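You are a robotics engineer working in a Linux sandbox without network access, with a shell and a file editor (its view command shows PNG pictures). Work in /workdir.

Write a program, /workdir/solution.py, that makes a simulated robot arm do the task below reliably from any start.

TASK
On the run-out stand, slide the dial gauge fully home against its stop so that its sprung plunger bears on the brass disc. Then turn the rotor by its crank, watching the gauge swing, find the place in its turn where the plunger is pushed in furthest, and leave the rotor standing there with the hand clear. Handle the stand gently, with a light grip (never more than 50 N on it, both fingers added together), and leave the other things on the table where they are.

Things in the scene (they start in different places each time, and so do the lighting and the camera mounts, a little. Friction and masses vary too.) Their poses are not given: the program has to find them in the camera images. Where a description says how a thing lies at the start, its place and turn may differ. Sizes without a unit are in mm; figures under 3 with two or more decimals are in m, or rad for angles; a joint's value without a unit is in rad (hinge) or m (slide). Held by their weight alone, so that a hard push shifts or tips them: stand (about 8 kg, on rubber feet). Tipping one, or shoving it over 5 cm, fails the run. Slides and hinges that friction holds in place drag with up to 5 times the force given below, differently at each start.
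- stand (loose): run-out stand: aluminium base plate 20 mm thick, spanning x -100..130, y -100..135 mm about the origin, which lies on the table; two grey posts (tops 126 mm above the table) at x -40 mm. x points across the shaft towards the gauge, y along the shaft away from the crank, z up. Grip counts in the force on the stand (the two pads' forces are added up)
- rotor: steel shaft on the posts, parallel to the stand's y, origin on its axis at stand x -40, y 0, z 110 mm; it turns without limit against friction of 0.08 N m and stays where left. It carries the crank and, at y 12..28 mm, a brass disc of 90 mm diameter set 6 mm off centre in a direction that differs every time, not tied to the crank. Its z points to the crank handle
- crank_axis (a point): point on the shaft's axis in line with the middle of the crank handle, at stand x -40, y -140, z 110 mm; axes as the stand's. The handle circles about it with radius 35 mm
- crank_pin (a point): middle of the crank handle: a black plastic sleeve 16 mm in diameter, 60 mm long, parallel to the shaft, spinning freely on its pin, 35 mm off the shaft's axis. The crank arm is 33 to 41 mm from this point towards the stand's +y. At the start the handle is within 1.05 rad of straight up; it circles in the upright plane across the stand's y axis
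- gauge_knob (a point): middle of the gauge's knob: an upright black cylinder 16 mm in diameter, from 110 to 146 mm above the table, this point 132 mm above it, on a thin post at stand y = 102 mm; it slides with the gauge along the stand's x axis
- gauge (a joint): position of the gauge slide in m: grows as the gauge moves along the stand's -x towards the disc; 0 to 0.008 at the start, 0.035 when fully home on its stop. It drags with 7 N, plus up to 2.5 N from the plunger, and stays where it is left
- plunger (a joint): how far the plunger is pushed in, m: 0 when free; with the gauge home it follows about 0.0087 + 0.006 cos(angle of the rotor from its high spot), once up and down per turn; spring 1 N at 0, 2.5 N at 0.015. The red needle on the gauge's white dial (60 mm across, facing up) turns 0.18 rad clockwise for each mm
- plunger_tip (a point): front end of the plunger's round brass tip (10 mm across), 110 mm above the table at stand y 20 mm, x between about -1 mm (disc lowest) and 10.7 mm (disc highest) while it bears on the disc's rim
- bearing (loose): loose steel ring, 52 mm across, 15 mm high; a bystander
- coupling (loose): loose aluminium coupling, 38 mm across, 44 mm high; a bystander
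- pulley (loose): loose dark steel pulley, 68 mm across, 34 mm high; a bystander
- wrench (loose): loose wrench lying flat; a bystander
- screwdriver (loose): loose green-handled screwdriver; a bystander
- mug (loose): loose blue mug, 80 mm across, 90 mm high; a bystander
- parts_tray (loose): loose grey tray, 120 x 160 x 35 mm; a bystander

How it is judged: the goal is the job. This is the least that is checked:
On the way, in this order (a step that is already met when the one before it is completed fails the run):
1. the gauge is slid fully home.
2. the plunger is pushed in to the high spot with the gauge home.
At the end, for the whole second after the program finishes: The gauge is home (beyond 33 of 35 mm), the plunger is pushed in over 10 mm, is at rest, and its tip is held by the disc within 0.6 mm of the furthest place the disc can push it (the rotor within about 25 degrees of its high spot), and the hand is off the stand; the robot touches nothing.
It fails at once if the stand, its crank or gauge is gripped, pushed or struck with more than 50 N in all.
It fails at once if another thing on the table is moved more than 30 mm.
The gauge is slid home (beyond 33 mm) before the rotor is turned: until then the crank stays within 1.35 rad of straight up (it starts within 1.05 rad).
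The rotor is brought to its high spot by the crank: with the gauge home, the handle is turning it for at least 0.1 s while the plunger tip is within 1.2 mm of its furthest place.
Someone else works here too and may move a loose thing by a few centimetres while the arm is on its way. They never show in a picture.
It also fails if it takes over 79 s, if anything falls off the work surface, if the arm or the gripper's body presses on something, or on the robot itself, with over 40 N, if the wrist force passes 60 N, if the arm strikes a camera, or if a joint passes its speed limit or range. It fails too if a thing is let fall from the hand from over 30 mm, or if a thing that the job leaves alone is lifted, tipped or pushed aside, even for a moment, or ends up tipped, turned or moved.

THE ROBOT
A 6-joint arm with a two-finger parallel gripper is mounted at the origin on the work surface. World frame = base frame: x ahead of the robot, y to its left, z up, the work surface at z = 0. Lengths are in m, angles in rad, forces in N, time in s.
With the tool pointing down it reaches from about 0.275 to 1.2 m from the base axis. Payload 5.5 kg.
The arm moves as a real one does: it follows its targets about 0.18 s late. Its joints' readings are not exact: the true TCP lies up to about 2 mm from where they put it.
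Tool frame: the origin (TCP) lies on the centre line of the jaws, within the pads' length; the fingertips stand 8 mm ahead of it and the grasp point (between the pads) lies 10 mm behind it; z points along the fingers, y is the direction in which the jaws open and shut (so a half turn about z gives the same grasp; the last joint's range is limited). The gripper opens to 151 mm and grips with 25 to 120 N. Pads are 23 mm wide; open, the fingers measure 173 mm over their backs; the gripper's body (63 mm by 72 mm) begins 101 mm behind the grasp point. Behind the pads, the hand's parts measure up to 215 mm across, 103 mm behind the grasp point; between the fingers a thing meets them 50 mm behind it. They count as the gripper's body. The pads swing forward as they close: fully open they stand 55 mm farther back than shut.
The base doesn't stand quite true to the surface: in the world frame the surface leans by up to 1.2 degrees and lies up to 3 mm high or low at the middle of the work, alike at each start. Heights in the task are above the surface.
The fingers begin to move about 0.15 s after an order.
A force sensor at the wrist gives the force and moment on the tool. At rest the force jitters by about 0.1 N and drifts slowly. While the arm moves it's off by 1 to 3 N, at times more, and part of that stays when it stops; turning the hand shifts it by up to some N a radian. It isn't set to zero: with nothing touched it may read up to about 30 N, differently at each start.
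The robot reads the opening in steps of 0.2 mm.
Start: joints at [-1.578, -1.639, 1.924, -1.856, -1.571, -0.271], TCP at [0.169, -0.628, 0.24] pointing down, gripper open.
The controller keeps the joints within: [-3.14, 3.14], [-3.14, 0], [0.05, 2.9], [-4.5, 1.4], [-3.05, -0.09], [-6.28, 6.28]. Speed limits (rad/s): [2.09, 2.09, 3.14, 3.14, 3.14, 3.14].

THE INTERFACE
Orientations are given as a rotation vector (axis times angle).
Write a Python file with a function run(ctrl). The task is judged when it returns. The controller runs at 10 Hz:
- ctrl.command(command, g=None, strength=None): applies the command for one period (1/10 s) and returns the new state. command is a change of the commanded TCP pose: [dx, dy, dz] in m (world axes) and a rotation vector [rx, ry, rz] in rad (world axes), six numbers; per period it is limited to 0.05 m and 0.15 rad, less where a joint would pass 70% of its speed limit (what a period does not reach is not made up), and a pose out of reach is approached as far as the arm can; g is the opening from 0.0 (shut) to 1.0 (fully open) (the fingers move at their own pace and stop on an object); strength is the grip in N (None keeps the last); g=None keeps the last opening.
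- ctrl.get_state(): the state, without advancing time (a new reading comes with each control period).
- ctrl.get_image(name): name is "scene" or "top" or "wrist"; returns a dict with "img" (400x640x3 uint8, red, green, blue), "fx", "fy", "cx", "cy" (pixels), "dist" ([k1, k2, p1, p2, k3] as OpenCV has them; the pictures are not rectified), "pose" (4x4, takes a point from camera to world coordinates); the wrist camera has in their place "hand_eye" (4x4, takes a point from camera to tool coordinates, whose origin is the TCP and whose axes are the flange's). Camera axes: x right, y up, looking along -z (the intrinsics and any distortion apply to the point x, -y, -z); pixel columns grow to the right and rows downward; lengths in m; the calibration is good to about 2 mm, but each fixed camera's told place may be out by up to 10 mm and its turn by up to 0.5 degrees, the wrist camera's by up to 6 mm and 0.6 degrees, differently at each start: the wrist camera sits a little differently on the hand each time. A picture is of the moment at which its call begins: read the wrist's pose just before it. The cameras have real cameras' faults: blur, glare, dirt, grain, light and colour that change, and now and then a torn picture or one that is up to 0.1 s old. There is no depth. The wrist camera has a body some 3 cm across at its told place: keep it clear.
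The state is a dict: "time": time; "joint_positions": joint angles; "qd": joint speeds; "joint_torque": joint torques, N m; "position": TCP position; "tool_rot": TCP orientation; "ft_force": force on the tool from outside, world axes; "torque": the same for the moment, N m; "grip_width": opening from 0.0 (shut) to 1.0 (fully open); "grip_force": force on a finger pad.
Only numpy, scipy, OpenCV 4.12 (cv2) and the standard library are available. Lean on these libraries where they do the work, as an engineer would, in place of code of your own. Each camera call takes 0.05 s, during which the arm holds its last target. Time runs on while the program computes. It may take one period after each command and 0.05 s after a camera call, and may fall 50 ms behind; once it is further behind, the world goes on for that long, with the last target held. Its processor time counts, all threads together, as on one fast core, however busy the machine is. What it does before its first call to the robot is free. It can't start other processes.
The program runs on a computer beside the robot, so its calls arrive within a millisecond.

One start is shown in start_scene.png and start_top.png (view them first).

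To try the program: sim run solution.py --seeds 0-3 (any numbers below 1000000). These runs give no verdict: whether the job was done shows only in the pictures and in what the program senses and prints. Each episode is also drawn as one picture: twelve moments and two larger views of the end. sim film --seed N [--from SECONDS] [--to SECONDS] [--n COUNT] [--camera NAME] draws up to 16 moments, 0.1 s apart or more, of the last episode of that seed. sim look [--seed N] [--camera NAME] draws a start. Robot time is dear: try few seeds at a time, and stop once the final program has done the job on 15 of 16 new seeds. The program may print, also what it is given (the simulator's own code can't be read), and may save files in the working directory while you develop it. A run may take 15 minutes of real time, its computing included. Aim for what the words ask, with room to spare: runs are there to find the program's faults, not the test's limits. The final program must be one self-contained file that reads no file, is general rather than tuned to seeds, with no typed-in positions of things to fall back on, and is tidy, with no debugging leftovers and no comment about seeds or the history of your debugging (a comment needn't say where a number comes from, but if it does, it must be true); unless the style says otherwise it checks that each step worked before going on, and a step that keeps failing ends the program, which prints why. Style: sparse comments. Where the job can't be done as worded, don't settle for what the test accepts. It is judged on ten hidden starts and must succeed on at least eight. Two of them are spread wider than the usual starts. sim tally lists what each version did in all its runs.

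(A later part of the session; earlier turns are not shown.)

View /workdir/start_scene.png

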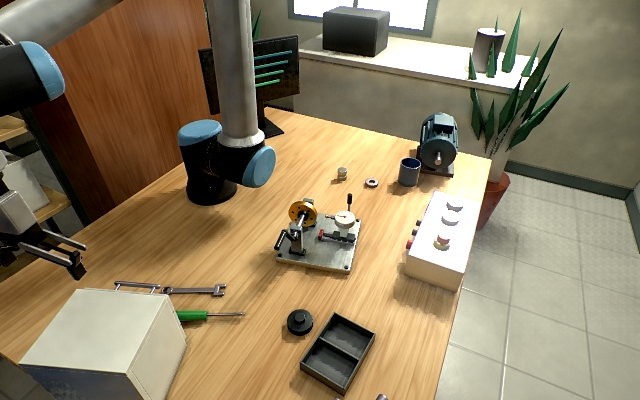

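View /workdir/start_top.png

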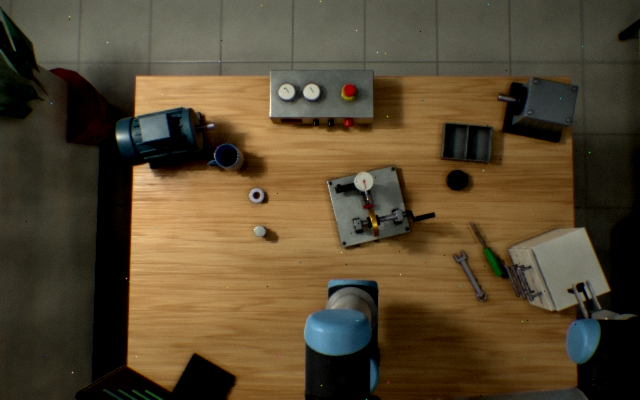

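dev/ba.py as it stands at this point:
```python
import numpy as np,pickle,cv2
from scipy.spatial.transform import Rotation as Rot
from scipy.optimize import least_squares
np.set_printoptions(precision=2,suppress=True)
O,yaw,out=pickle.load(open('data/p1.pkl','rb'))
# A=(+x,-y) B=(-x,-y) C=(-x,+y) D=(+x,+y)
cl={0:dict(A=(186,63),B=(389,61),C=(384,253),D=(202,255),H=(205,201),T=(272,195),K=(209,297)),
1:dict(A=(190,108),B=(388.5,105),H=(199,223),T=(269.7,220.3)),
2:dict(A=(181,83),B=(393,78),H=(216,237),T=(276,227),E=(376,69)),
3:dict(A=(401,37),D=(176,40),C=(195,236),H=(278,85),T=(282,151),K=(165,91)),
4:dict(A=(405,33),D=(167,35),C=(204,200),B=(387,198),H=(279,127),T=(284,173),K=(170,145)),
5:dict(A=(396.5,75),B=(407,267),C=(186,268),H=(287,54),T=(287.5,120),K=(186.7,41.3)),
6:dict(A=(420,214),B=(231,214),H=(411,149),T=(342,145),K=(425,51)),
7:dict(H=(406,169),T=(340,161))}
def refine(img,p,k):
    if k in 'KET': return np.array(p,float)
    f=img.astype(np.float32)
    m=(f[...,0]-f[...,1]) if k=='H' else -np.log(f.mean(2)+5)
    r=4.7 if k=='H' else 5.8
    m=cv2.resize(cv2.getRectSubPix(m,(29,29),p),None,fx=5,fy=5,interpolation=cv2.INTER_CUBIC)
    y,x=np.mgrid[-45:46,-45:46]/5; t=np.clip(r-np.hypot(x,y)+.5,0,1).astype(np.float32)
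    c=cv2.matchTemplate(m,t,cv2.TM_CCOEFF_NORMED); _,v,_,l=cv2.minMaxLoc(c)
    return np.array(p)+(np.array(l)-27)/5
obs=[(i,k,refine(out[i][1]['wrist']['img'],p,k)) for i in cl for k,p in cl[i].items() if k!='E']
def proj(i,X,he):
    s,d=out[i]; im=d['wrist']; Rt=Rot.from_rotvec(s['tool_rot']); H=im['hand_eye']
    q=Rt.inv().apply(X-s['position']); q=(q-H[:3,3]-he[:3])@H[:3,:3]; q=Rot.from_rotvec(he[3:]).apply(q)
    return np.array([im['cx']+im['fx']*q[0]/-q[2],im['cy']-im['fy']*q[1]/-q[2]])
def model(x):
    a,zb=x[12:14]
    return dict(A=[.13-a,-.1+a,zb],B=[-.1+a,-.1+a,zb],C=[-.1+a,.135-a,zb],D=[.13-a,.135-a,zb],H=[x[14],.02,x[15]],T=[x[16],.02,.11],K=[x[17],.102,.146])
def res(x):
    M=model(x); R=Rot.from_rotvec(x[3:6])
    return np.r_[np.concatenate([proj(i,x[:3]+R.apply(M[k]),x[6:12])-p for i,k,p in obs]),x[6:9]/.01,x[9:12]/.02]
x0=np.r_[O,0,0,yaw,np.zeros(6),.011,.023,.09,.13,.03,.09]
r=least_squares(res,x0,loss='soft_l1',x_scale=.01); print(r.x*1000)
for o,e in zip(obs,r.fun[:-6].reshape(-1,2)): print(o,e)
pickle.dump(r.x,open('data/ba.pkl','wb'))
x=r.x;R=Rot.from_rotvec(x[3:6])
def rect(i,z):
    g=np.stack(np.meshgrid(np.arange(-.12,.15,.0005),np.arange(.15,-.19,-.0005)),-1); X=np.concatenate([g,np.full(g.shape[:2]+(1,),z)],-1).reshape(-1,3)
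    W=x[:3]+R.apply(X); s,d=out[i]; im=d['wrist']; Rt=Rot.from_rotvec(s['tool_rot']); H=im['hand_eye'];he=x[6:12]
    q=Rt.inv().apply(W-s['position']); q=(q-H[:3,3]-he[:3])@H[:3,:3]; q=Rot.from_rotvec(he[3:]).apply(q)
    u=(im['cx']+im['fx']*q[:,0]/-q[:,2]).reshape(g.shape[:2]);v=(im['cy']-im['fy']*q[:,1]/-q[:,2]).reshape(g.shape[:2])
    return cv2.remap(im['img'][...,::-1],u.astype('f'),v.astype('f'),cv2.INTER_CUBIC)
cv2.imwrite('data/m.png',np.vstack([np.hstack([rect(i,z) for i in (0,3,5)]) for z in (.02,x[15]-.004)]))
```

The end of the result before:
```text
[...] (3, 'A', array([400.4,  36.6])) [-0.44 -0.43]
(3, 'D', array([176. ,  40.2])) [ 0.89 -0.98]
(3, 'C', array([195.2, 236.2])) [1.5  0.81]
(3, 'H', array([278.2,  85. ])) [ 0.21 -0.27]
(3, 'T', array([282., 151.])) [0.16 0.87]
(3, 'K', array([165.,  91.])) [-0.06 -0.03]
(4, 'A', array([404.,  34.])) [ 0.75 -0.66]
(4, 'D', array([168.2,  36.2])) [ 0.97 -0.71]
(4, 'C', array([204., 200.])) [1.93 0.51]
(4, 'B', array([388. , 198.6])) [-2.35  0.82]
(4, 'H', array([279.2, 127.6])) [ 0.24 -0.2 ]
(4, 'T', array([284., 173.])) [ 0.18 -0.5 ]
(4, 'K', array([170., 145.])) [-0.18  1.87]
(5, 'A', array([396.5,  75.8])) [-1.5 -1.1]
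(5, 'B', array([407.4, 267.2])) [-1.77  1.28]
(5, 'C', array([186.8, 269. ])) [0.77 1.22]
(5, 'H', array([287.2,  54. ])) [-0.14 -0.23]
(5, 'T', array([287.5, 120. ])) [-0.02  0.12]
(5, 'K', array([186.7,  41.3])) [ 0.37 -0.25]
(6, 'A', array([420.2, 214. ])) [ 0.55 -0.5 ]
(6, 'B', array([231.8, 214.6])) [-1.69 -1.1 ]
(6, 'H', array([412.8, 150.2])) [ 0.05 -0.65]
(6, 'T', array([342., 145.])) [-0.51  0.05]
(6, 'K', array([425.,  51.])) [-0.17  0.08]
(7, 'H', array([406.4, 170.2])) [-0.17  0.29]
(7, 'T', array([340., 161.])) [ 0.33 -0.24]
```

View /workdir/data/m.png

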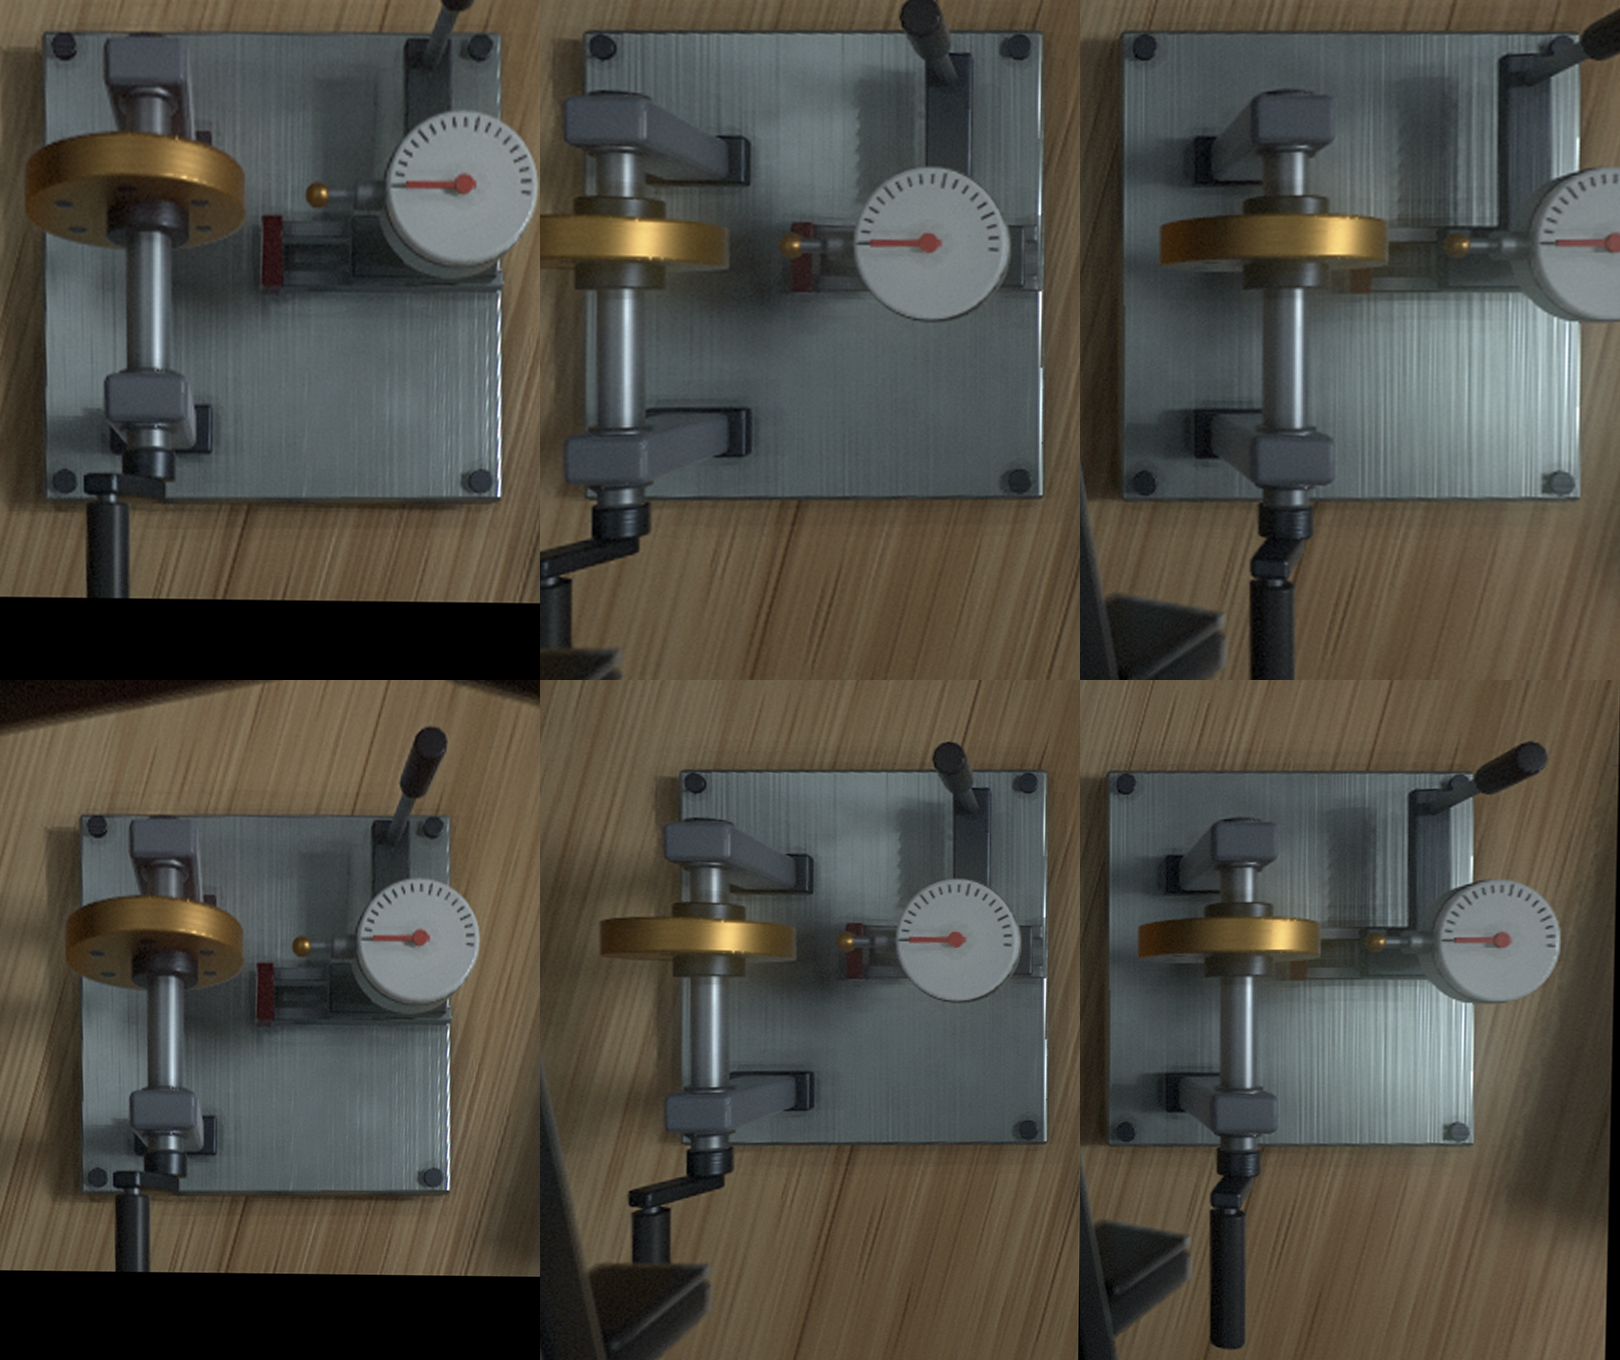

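```bash
cd /workdir; python3 - <<'E'
s=open('dev/ba.py').read()
s=s.replace("def proj(","obs+=[(i,k,(np.array(p)+.5)/3-.5) for i,k,p in [(1,'a',(541,299)),(1,'b',(1196,291)),(1,'d',(553,967)),(5,'d',(579,211)),(5,'a',(1213,201)),(5,'b',(1251,834)),(5,'c',(534,836))]]\ndef proj(",1)
s=s.replace("A=[.13-a,-.1+a,zb],B=[-.1+a,-.1+a,zb],C=[-.1+a,.135-a,zb],D=[.13-a,.135-a,zb],","A=[a,x[19],zb],B=[x[18],x[19],zb],C=[x[18],x[20],zb],D=[a,x[20],zb],a=[.13,-.1,.02],b=[-.1,-.1,.02],c=[-.1,.135,.02],d=[.13,.135,.02],")
s=s.replace(".011,.023,.09,.13,.03,.09]",".118,.023,.09,.13,.03,.09,-.088,-.09,.125]").replace("loss='soft_l1',","loss='soft_l1',f_scale=.5,")
open('dev/ba.py','w').write(s)
E
python3 dev/ba.py
```

View /workdir/data/m.png

```text
[513.67  -9.88  -0.67 -10.75 -13.85 270.04   1.8    6.16  -4.27  -6.75
  -3.02  14.13 118.79  19.52  87.95 122.23  29.75  87.82 -89.51 -91.16
 126.92]
(0, 'A', array([185.8,  63.6])) [ 0.17 -0.04]
(0, 'B', array([389.8,  60.4])) [ 0.52 -0.07]
(0, 'C', array([383.6, 253. ])) [ 0.55 -0.14]
(0, 'D', array([204. , 256.4])) [ 0.3  -0.03]
(0, 'H', array([204.8, 200.8])) [0.52 0.45]
(0, 'T', array([272., 195.])) [-0.23  0.28]
(0, 'K', array([209., 297.])) [-1.11 -0.68]
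(1, 'A', array([190.2, 107.6])) [ 0.35 -0.02]
(1, 'B', array([388.5, 105.4])) [ 0.2  -0.34]
(1, 'H', array([198.8, 223. ])) [ 0.5  -0.23]
(1, 'T', array([269.7, 220.3])) [0.01 0.04]
(2, 'A', array([181. ,  82.6])) [0.04 0.24]
(2, 'B', array([395.4,  78.2])) [-1.59  0.2 ]
(2, 'H', array([215.2, 236.8])) [-0.06  0.56]
(2, 'T', array([276., 227.])) [-0.24 -0.26]
(3, 'A', array([400.4,  36.6])) [0.44 0.26]
(3, 'D', array([176. ,  40.2])) [-0.14  0.  ]
(3, 'C', array([195.2, 236.2])) [ 0.29 -0.29]
(3, 'H', array([278.2,  85. ])) [-0.15 -0.29]
(3, 'T', array([282., 151.])) [-0.05  0.94]
(3, 'K', array([165.,  91.])) [ 0.44 -0.42]
(4, 'A', array([404.,  34.])) [ 1.6  -0.43]
(4, 'D', array([168.2,  36.2])) [-0.27 -0.36]
(4, 'C', array([204., 200.])) [ 0.69 -0.18]
(4, 'B', array([388. , 198.6])) [-1.1   0.23]
(4, 'H', array([279.2, 127.6])) [ 0.  -0.3]
(4, 'T', array([284., 173.])) [ 0.1  -0.32]
(4, 'K', array([170., 145.])) [0.27 1.21]
(5, 'A', array([396.5,  75.8])) [-0.42 -0.15]
(5, 'B', array([407.4, 267.2])) [-0.54 -0.2 ]
(5, 'C', array([186.8, 269. ])) [-0.36 -0.15]
(5, 'H', array([287.2,  54. ])) [-0.45 -0.  ]
(5, 'T', array([287.5, 120. ])) [-0.3   0.15]
(5, 'K', array([186.7,  41.3])) [0.87 0.16]
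(6, 'A', array([420.2, 214. ])) [0.04 0.13]
(6, 'B', array([231.8, 214.6])) [-0.06  0.15]
(6, 'H', array([412.8, 150.2])) [ 0.07 -0.82]
(6, 'T', array([342., 145.])) [-0.47  0.11]
(6, 'K', array([425.,  51.])) [-0.16  0.41]
(7, 'H', array([406.4, 170.2])) [0.06 0.13]
(7, 'T', array([340., 161.])) [ 0.51 -0.05]
(1, 'a', array([180.  ,  99.33])) [-0.42 -0.12]
(1, 'b', array([398.33,  96.67])) [ 0.27 -0.2 ]
(1, 'd', array([184., 322.])) [-0.81  0.91]
(5, 'd', array([192.67,  70.  ])) [0.06 0.29]
(5, 'a', array([404.  ,  66.67])) [-0.35 -0.52]
(5, 'b', array([416.67, 277.67])) [-0.01  0.1 ]
(5, 'c', array([177.67, 278.33])) [-0.21  1.29]
```

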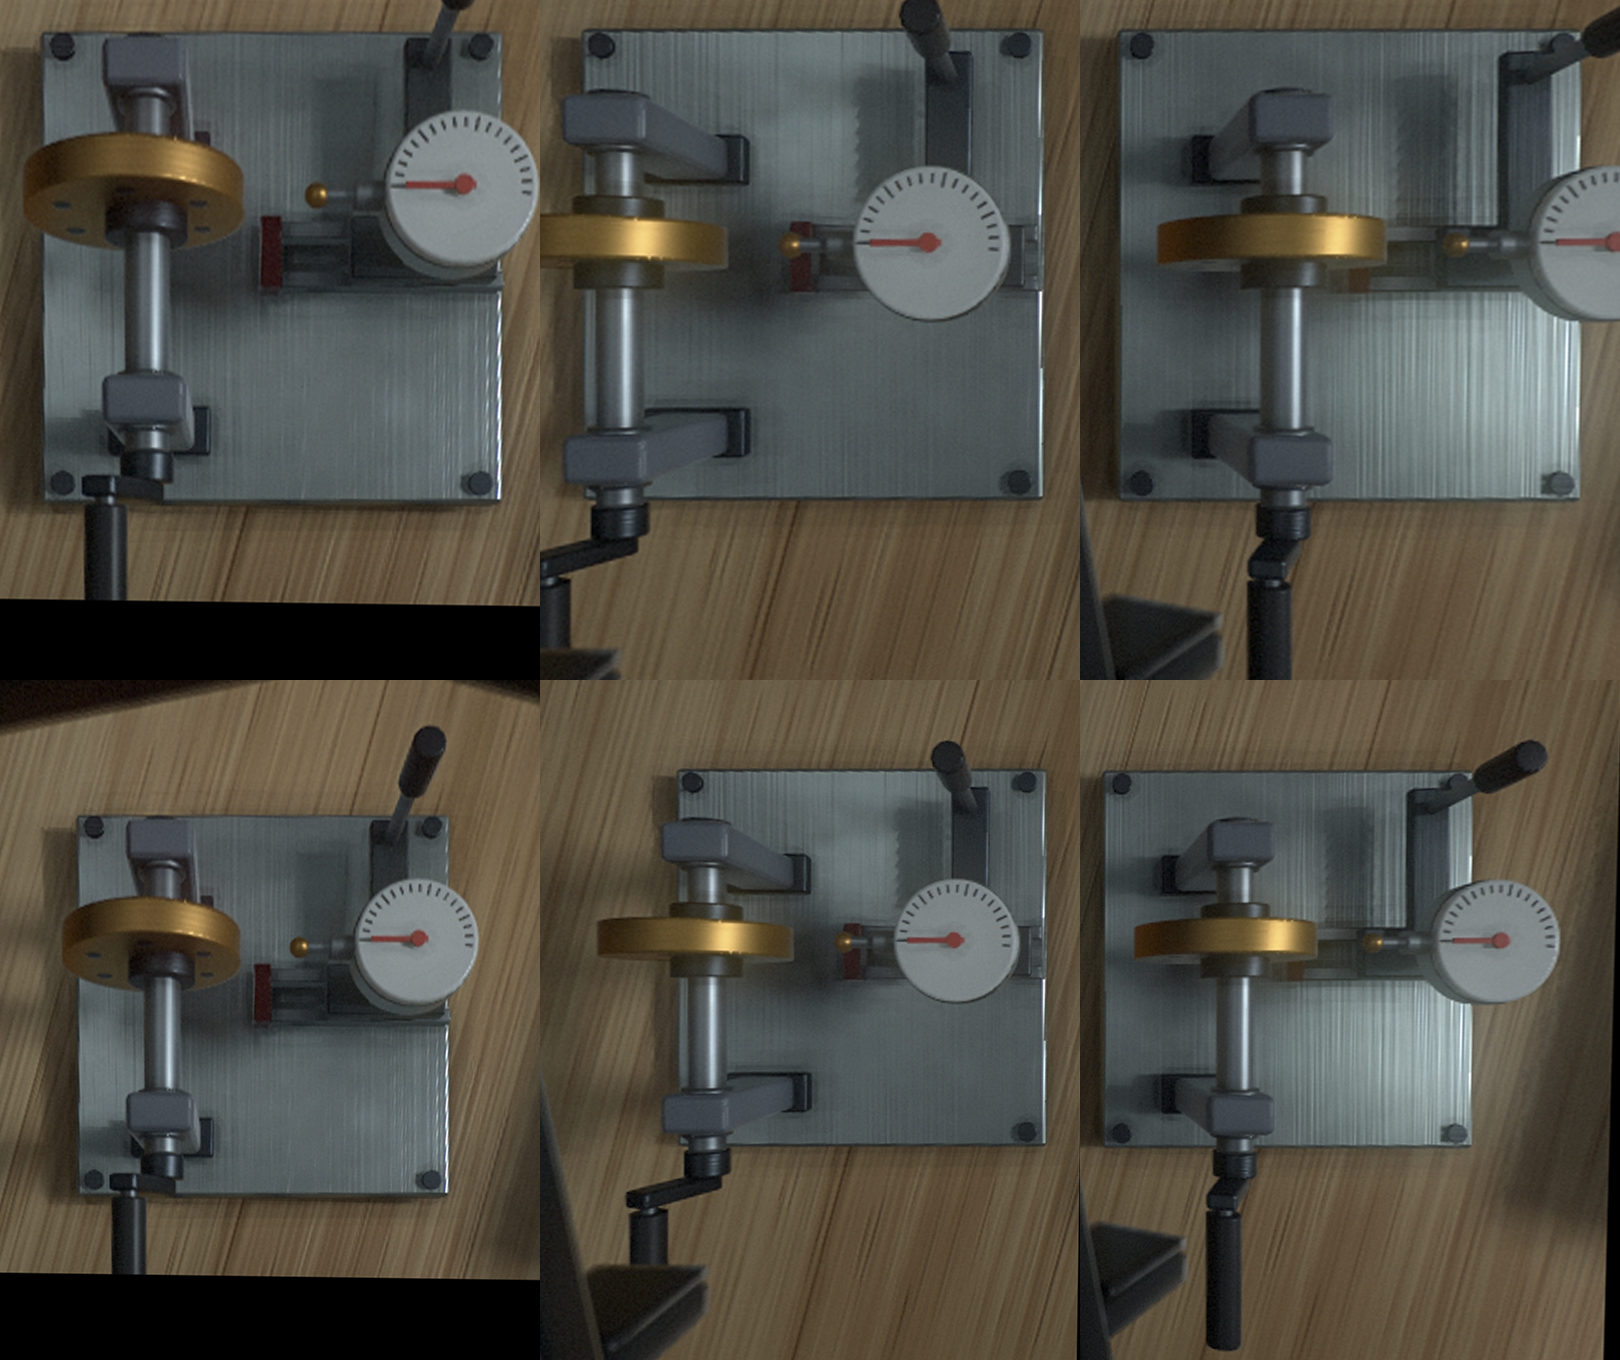

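```bash
cd /workdir; cat >> dev/ba.py <<'E'
for th in np.arange(-1.1,0,.05):
    c=0
    for i in (0,1,3,4,5,6):
        g=np.log(out[i][1]['wrist']['img'].mean(2)+5).astype('f')
        for y in (-.115,-.125):
          for dx,w in ((-.0105,1),(-.005,-1),(.005,-1),(.0105,1)):
            u=proj(i,x[:3]+R.apply([-.04+.035*np.sin(th)+dx,y,.11+.035*np.cos(th)]),x[6:12])
            c+=w*cv2.getRectSubPix(g,(1,1),tuple(u))[0,0]
    print('th',round(th,2),round(c,2))
E
python3 dev/ba.py | grep ^th | sort -k3 -n | tail -4
```

```text
th -0.5 8.72
th -0.35 18.87
th -0.4 19.56
th -0.45 20.57
```

```bash
cd /workdir; cat > dev/p2.py <<'E'
import numpy as np, pickle, cv2
from scipy.spatial.transform import Rotation as Rot
def run(ctrl):
    np.set_printoptions(precision=1,suppress=True,linewidth=200)
    x=pickle.load(open('data/ba.pkl','rb')); O=x[:3]; S=Rot.from_rotvec(x[3:6])
    s=ctrl.get_state(); P=s['position'].copy(); R=Rot.from_rotvec(s['tool_rot'])
    W=lambda p:O+S.apply(p)
    def move(p,r,g=None,v=.03,w=6):
        nonlocal P,R
        n=int(max(np.linalg.norm(p-P)/v,(r*R.inv()).magnitude()/.08,3))+1
        dp=(p-P)/n; dr=(r*R.inv()).as_rotvec()/n
        for i in range(n): ctrl.command(np.r_[dp,dr],g)
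        P,R=p,r
        for i in range(w): s=ctrl.command(np.zeros(6))
    out=[]
    def snap():
        s=ctrl.get_state(); out.append((s,{n:ctrl.get_image(n) for n in ['wrist','top','scene']}))
    r=S*Rot.from_euler('z',-np.pi/2)*Rot.from_euler('x',np.pi)
    move(P+[0,0,.1],R,w=0)
    ctrl.command(np.zeros(6),.26,80)
    move(W([.088,.102,.25]),r)
    move(W([.088,.102,.18]),r);snap()
    move(W([.088,.102,.126]),r,v=.008);snap()
    f0=ctrl.get_state()['ft_force']
    def step(d,g=None,st=None):
        nonlocal P
        d=S.apply(d);P=P+d
        s=ctrl.command(np.r_[d,0,0,0],g,st); f=S.inv().apply(s['ft_force']-f0)
        print(round(s['time'],1),S.inv().apply(P-O)*1e3,S.inv().apply(s['position']-O)*1e3,f,round(s['grip_width']*151,1),round(s['grip_force'],1),g and round(g*151,1))
        return s,f
    fs=[]
    for i in range(110):
        s,f=step([-.001 if i<34 else -.0003,0,0]); fs.append(f[0])
        if f[0]>42 or (i>36 and f[0]>np.median(fs[25:36])+12): break
    for i in range(5): step([0,0,0])
    move(P+S.apply([.008,0,0]),r);snap()
    move(P+[0,0,.08],r)
    h=np.array([-.04+.035*np.sin(-.42),-.14,.11+.035*np.cos(-.42)])
    move(W(h+[0,0,.06]),r);snap()
    move(W(h-[0,0,.008]),r,v=.008);snap()
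    f0=ctrl.get_state()['ft_force']
    for i in range(6): step([0,0,0],21/151,25)
    w=21
    for i in range(60):
        w-=.25
        s,f=step([0,0,0],w/151,25)
        if s['grip_force']>20 or w<11: break
    for i in range(6): step([0,0,0])
    snap()
    pickle.dump((O,0,out),open('data/p2.pkl','wb'))
E
sim run dev/p2.py --seeds 1; python3 -c "
import cv2,numpy as np,pickle
O,yaw,out=pickle.load(open('data/p2.pkl','rb'))
ims=[o[1]['wrist']['img'][...,::-1] for o in out]+[out[-1][1][n]['img'][...,::-1] for n in ('top','scene')]+[out[1][1]['scene']['img'][...,::-1]]
cv2.imwrite('data/m.png',np.vstack([np.hstack(ims[i*3:i*3+3]) for i in range(3)]))"
```

View /workdir/data/m.png

```text
seed 1: ran (25.6 s)
  peaks (forces smoothed over 0.04 s; joint_speed as a share of its limit): {'wrist_N': 28.15, 'joint_speed': 0.32}
  printed:
    6.7 [ 87. 102. 126.] [ 87.9 102.  126. ] [-0.2 -0.2  0.1] 39.2 0.0 None
    6.8 [ 86. 102. 126.] [ 87.4 102.  126. ] [-0.1  0.  -0.3] 39.2 0.0 None
    6.9 [ 85. 102. 126.] [ 86.6 102.  126. ] [ 0.  -0.1 -0.1] 39.2 0.0 None
    7.0 [ 84. 102. 126.] [ 85.7 102.  126. ] [ 0.2 -0.2  0.1] 39.2 0.0 None
    7.1 [ 83. 102. 126.] [ 84.7 102.  126. ] [ 0.  -0.3  0. ] 39.2 0.0 None
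    7.2 [ 82. 102. 126.] [ 83.7 102.  126. ] [-0.2 -0.3 -0. ] 39.2 0.0 None
    7.3 [ 81. 102. 126.] [ 82.7 102.  126. ] [-0.2 -0.5 -0.2] 39.2 0.0 None
    7.4 [ 80. 102. 126.] [ 81.7 102.  126. ] [ 0.1 -0.5  0.1] 39.2 0.0 None
    7.5 [ 79. 102. 126.] [ 80.7 102.  126. ] [-0.1 -0.1  0.4] 39.2 0.0 None
    7.6 [ 78. 102. 126.] [ 79.7 102.  126. ] [ 0.1 -0.1  0.1] 39.2 0.0 None
    7.7 [ 77. 102. 126.] [ 78.7 102.  126. ] [ 0.2 -0.5  0.2] 39.2 0.0 None
    7.8 [ 76. 102. 126.] [ 77.7 102.  126. ] [ 0.  -0.3  0.7] 39.2 0.0 None
    7.9 [ 75. 102. 126.] [ 76.7 102.  126. ] [ 0.1 -0.3  0.2] 39.2 0.0 None
    8.0 [ 74. 102. 126.] [ 75.7 102.  126. ] [ 0.2 -0.3  0.5] 39.2 0.0 None
    8.1 [ 73. 102. 126.] [ 74.9 102.  126.1] [ 4.6 -0.3 -2.2] 39.2 2.3 None
    8.2 [ 72. 102. 126.] [ 74.4 102.  126.2] [12.  -0.3 -8.3] 39.2 5.7 None
    8.3 [ 71. 102. 126.] [ 73.4 102.  126.2] [11.4 -0.3 -7.5] 39.2 5.7 None
    8.4 [ 70. 102. 126.] [ 72.4 102.  126.2] [11.7 -0.5 -7.6] 39.2 5.7 None
    8.5 [ 69. 102. 126.] [ 71.5 102.  126.3] [11.8 -0.4 -7.7] 39.2 5.7 None
    8.6 [ 68. 102. 126.] [ 70.4 102.  126.2] [11.4  0.1 -7.8] 39.2 5.7 None
    8.7 [ 67. 102. 126.] [ 69.5 102.  126.2] [11.4 -0.2 -7.8] 39.2 5.7 None
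    8.8 [ 66. 102. 126.] [ 68.5 102.  126.2] [11.4 -0.2 -7.8] 39.2 5.7 None
    8.9 [ 65. 102. 126.] [ 67.5 102.  126.2] [11.4 -0.2 -7.4] 39.2 5.7 None
    9.0 [ 64. 102. 126.] [ 66.5 102.  126.3] [11.4 -0.3 -7.6] 39.2 5.7 None
    9.1 [ 63. 102. 126.] [ 65.4 102.  126.2] [11.4 -0.3 -7.6] 39.2 5.7 None
    9.2 [ 62. 102. 126.] [ 64.4 102.  126.2] [11.7 -0.2 -7.4] 39.2 5.7 None
    9.3 [ 61. 102. 126.] [ 63.5 102.  126.3] [11.7  0.1 -7.4] 39.2 5.7 None
    9.4 [ 60. 102. 126.] [ 62.5 102.  126.2] [11.5 -0.  -7.7] 39.2 5.7 None
    9.5 [ 59. 102. 126.] [ 61.5 102.  126.2] [11.6 -0.1 -7.6] 39.2 5.7 None
    9.6 [ 58. 102. 126.] [ 60.5 102.  126.2] [11.7  0.1 -7.2] 39.2 5.7 None
    9.7 [ 57. 102. 126.] [ 59.5 102.  126.3] [11.7 -0.  -7.1] 39.2 5.7 None
    9.8 [ 56. 102. 126.] [ 58.5 102.  126.2] [11.2 -0.1 -6.8] 39.2 5.7 None
    9.9 [ 55. 102. 126.] [ 57.5 102.  126.3] [11.3 -0.  -7.3] 39.2 5.7 None
    10.0 [ 54. 102. 126.] [ 56.5 102.  126.3] [11.5  0.1 -7.5] 39.2 5.7 None
    10.1 [ 53.7 102.  126. ] [ 55.6 102.  126.3] [11.5  0.  -7.4] 39.2 5.7 None
    10.2 [ 53.4 102.  126. ] [ 54.9 102.  126.3] [11.7 -0.2 -6.9] 39.2 5.6 None
    10.3 [ 53.1 102.  126. ] [ 54.5 102.  126.3] [11.6 -0.2 -7.2] 39.2 5.6 None
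    10.4 [ 52.8 102.  126. ] [ 54.1 102.  126.2] [11.7  0.1 -7.2] 39.2 5.6 None
    10.5 [ 52.5 102.  126. ] [ 53.8 102.  126.3] [11.6 -0.  -7. ] 39.2 5.6 None
    10.6 [ 52.2 102.  126. ] [ 53.5 102.  126.3] [11.8 -0.1 -7.1] 39.2 5.6 None
    10.7 [ 51.9 102.  126. ] [ 53.2 102.  126.2] [11.6 -0.  -6.9] 39.2 5.6 None
    10.8 [ 51.6 102.  126. ] [ 52.9 102.  126.3] [11.5  0.  -7.1] 39.2 5.6 None
    10.9 [ 51.3 102.  126. ] [ 52.6 102.  126.3] [11.8 -0.  -6.9] 39.2 5.6 None
    11.0 [ 51. 102. 126.] [ 52.3 102.  126.3] [11.6 -0.3 -7.1] 39.2 5.6 None
    11.1 [ 50.7 102.  126. ] [ 52.  102.  126.3] [11.7 -0.  -7. ] 39.2 5.6 None
    11.2 [ 50.4 102.  126. ] [ 51.7 102.  126.3] [11.8 -0.1 -7. ] 39.2 5.6 None
    11.3 [ 50.1 102.  126. ] [ 51.4 102.  126.3] [11.5  0.  -7.2] 39.2 5.6 None
    11.4 [ 49.8 102.  126. ] [ 51.1 102.  126.3] [11.8 -0.1 -7. ] 39.2 5.6 None
    11.5 [ 49.5 102.  126. ] [ 50.8 102.  126.3] [11.6 -0.2 -7.2] 39.2 5.6 None
    11.6 [ 49.2 102.  126. ] [ 50.5 102.  126.3] [11.6  0.  -7. ] 39.2 5.6 None
    11.7 [ 48.9 102.  126. ] [ 50.2 102.  126.3] [11.4 -0.3 -7.1] 39.2 5.6 None
    11.8 [ 48.6 102.  126. ] [ 49.9 102.  126.3] [11.5 -0.2 -7.2] 39.2 5.7 None
    11.9 [ 48.3 102.  126. ] [ 49.6 102.  126.3] [12.6 -0.  -7.8] 39.2 6.2 None
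    12.0 [ 48. 102. 126.] [ 49.3 102.  126.3] [12.7 -0.7 -8.1] 39.2 6.2 None
    12.1 [ 47.7 102.  126. ] [ 49.  102.  126.3] [12.7 -0.2 -8.1] 39.2 6.2 None
    12.2 [ 47.4 102.  126. ] [ 48.8 102.  126.3] [12.7 -0.1 -8.1] 39.2 6.2 None
    12.3 [ 47.1 102.  126. ] [ 48.4 102.  126.3] [12.7 -0.  -7.6] 39.2 6.2 None
    12.4 [ 46.8 102.  126. ] [ 48.1 102.  126.3] [12.6 -0.5 -7.7] 39.2 6.2 None
    12.5 [ 46.5 102.  126. ] [ 47.8 102.  126.3] [12.7 -0.1 -7.7] 39.2 6.2 None
    12.6 [ 46.2 102.  126. ] [ 47.5 102.  126.3] [12.6 -0.1 -7.4] 39.2 6.2 None
    12.7 [ 45.9 102.  126. ] [ 47.3 102.  126.3] [12.6 -0.  -7.3] 39.2 6.3 None
    12.8 [ 45.6 102.  126. ] [ 46.9 102.  126.3] [12.8 -0.  -7.5] 39.2 6.3 None
    12.9 [ 45.3 102.  126. ] [ 46.7 102.  126.3] [13.   0.1 -7.7] 39.2 6.3 None
    13.0 [ 45. 102. 126.] [ 46.3 102.  126.3] [12.8 -0.4 -7.6] 39.2 6.3 None
    13.1 [ 44.7 102.  126. ] [ 46.  102.  126.3] [12.8 -0.2 -7.7] 39.2 6.3 None
    13.2 [ 44.4 102.  126. ] [ 45.9 102.  126.3] [15.3 -0.4 -9.6] 39.2 7.7 None
    13.3 [ 44.1 102.  126. ] [ 45.7 102.  126.4] [ 18.2  -0.1 -11.5] 39.2 9.0 None
    13.4 [ 43.8 102.  126. ] [ 45.6 102.  126.4] [ 20.9  -0.5 -13.5] 39.2 10.3 None
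    13.5 [ 43.5 102.  126. ] [ 45.4 102.  126.5] [ 23.5  -0.5 -15.6] 39.2 11.7 None
    13.6 [ 43.2 102.  126. ] [ 45.1 102.  126.5] [ 23.3  -0.1 -15.1] 39.2 11.4 None
    13.7 [ 42.9 102.  126. ] [ 44.8 102.  126.5] [ 22.6   0.4 -14.6] 39.2 11.2 None
    13.8 [ 42.6 102.  126. ] [ 44.5 102.1 126.4] [ 22.    0.8 -13.8] 39.2 10.8 None
    13.9 [ 42.3 102.  126. ] [ 44.3 102.1 126.5] [ 21.7   1.2 -14.4] 39.2 10.6 None
    14.0 [ 42. 102. 126.] [ 44.  102.1 126.5] [ 23.9   1.1 -15.8] 39.2 11.6 None
    14.1 [ 42. 102. 126.] [ 43.7 102.1 126.5] [ 23.4   1.6 -15.1] 39.2 11.6 None
    14.2 [ 42. 102. 126.] [ 43.5 102.2 126.4] [ 22.2   1.8 -13.6] 39.2 10.9 None
    14.3 [ 42. 102. 126.] [ 43.5 102.1 126.4] [ 22.8   1.6 -14.4] 39.2 11.1 None
    14.4 [ 42. 102. 126.] [ 43.5 102.1 126.4] [ 22.9   1.6 -14.6] 39.2 11.2 None
    14.5 [ 42. 102. 126.] [ 43.4 102.2 126.4] [ 22.9   1.7 -14.7] 39.2 11.2 None
    20.1 [ -54.3 -140.   134. ] [ -54.3 -140.   134. ] [-0.1 -0.  -0. ] 39.2 0.0 21.0
    20.1 [ -54.3 -140.   134. ] [ -54.3 -140.   134. ] [-0.1 -0.2 -0.3] 32.8 0.0 21.0
    20.2 [ -54.3 -140.   134. ] [ -54.3 -140.   133.9] [ 0.1 -0.3 -0.1] 21.1 0.0 21.0
    20.4 [ -54.3 -140.   134. ] [ -54.3 -140.   134. ] [ 0.1 -0.3 -0.1] 21.1 0.0 21.0
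    20.4 [ -54.3 -140.   134. ] [ -54.3 -140.   134. ] [ 0.1 -0.  -0.1] 21.1 0.0 21.0
    20.6 [ -54.3 -140.   134. ] [ -54.3 -140.   134. ] [-0.  -0.1 -0.2] 21.1 0.0 21.0
    20.6 [ -54.3 -140.   134. ] [ -54.3 -140.   134. ] [ 0.  -0.1 -0.2] 21.1 0.0 20.8
    20.8 [ -54.3 -140.   134. ] [ -54.3 -140.   133.9] [ 0.  -0.2 -0.1] 20.9 0.0 20.5
    20.9 [ -54.3 -140.   134. ] [ -54.3 -140.   134. ] [-0.1 -0.1 -0.1] 20.6 0.0 20.2
    20.9 [ -54.3 -140.   134. ] [ -54.3 -140.   134. ] [-0.1 -0.3 -0.1] 20.4 0.0 20.0
    21.1 [ -54.3 -140.   134. ] [ -54.3 -140.   133.9] [ 0.  -0.1  0.1] 20.1 0.0 19.8
    21.1 [ -54.3 -140.   134. ] [ -54.3 -140.   134. ] [-0.  -0.1 -0.2] 19.9 0.0 19.5
    21.2 [ -54.3 -140.   134. ] [ -54.3 -140.   134. ] [ 0.3 -0.2 -0. ] 19.6 0.0 19.3
    21.4 [ -54.3 -140.   134. ] [ -54.3 -140.   134. ] [-0.  -0.  -0.1] 19.4 0.0 19.0
    21.4 [ -54.3 -140.   134. ] [ -54.3 -140.   133.9] [-0.  -0.1  0. ] 19.1 0.0 18.8
    21.6 [ -54.3 -140.   134. ] [ -54.3 -140.   134. ] [0.1 0.1 0.1] 18.9 0.0 18.5
    21.6 [ -54.3 -140.   134. ] [ -54.3 -140.   134. ] [-0.  0. -0.] 18.6 0.0 18.2
    21.8 [ -54.3 -140.   134. ] [ -54.3 -140.   134. ] [ 0.1 -0.1  0.1] 18.4 0.0 18.0
    21.9 [ -54.3 -140.   134. ] [ -54.3 -140.   133.9] [ 0.  -0.1 -0. ] 18.1 0.0 17.8
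    21.9 [ -54.3 -140.   134. ] [ -54.3 -140.   134. ] [ 0.1 -0.2 -0.1] 17.9 0.0 17.5
    22.1 [ -54.3 -140.   134. ] [ -54.3 -140.   134. ] [ 0.1 -0.3 -0. ] 17.6 0.0 17.2
    22.1 [ -54.3 -140.   134. ] [ -54.3 -140.   134. ] [ 0.2 -0.1  0.2] 17.4 0.2 17.0
    22.2 [ -54.3 -140.   134. ] [ -54.2 -140.   134. ] [ 1.  0. -0.] 17.1 0.4 16.8
    22.4 [ -54.3 -140.   134. ] [ -54.2 -140.   134. ] [ 1.5 -0.2  0.1] 16.9 0.7 16.5
    22.4 [ -54.3 -140.   134. ] [ -54.1 -140.   134. ] [ 1.9 -0.1 -0.4] 16.6 0.9 16.2
    22.6 [ -54.3 -140.   134. ] [ -54.1 -140.   134. ] [ 1.7 -0.  -0.2] 16.4 0.9 16.0
    22.6 [ -54.3 -140.   134. ] [ -54.1 -140.   134. ] [ 1.7 -0.1 -0.5] 16.1 1.4 15.8
    22.8 [ -54.3 -140.   134. ] [ -54.1 -140.   134. ] [ 1.8  0.  -0.1] 15.9 3.0 15.5
    22.9 [ -54.3 -140.   134. ] [ -54.1 -140.   134.1] [ 1.8 -0.1  0. ] 15.6 5.0 15.2
    22.9 [ -54.3 -140.   134. ] [ -54.1 -140.   134.1] [1.8 0.4 0.6] 15.4 7.2 15.0
    23.1 [ -54.3 -140.   134. ] [ -54.1 -140.   134.1] [1.6 0.6 0.7] 15.4 9.5 14.8
    23.1 [ -54.3 -140.   134. ] [ -54.1 -140.   134.1] [1.1 0.6 1.4] 15.1 11.9 14.5
    23.2 [ -54.3 -140.   134. ] [ -54.1 -140.   134.1] [1.2 0.5 1.7] 14.9 14.4 14.2
    23.4 [ -54.3 -140.   134. ] [ -54.1 -140.   134.1] [1.1 0.8 2. ] 14.7 16.9 14.0
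    23.4 [ -54.3 -140.   134. ] [ -54.1 -140.   134.1] [1.  1.2 2.4] 14.7 19.4 13.7
    23.6 [ -54.3 -140.   134. ] [ -54.1 -140.1  134.1] [1.  1.2 3. ] 14.4 21.9 13.5
    23.6 [ -54.3 -140.   134. ] [ -54.1 -140.1  134.2] [0.5 1.3 3.1] 14.2 24.5 None
    23.8 [ -54.3 -140.   134. ] [ -54.1 -140.1  134.2] [0.7 1.4 3.1] 14.2 24.5 None
    23.9 [ -54.3 -140.   134. ] [ -54.1 -140.1  134.2] [0.7 1.1 3.2] 14.2 24.5 None
    23.9 [ -54.3 -140.   134. ] [ -54.1 -140.1  134.2] [0.9 1.5 3.1] 14.2 24.5 None
    24.1 [ -54.3 -140.   134. ] [ -54.1 -140.   134.2] [0.6 1.2 3. ] 14.2 24.5 None
    24.1 [ -54.3 -140.   134. ] [ -54.1 -140.1  134.2] [0.8 1.2 2.9] 14.2 24.5 None
seed 1 drawn, picture: /workdir/pics/film_3_1.png
1 run
```

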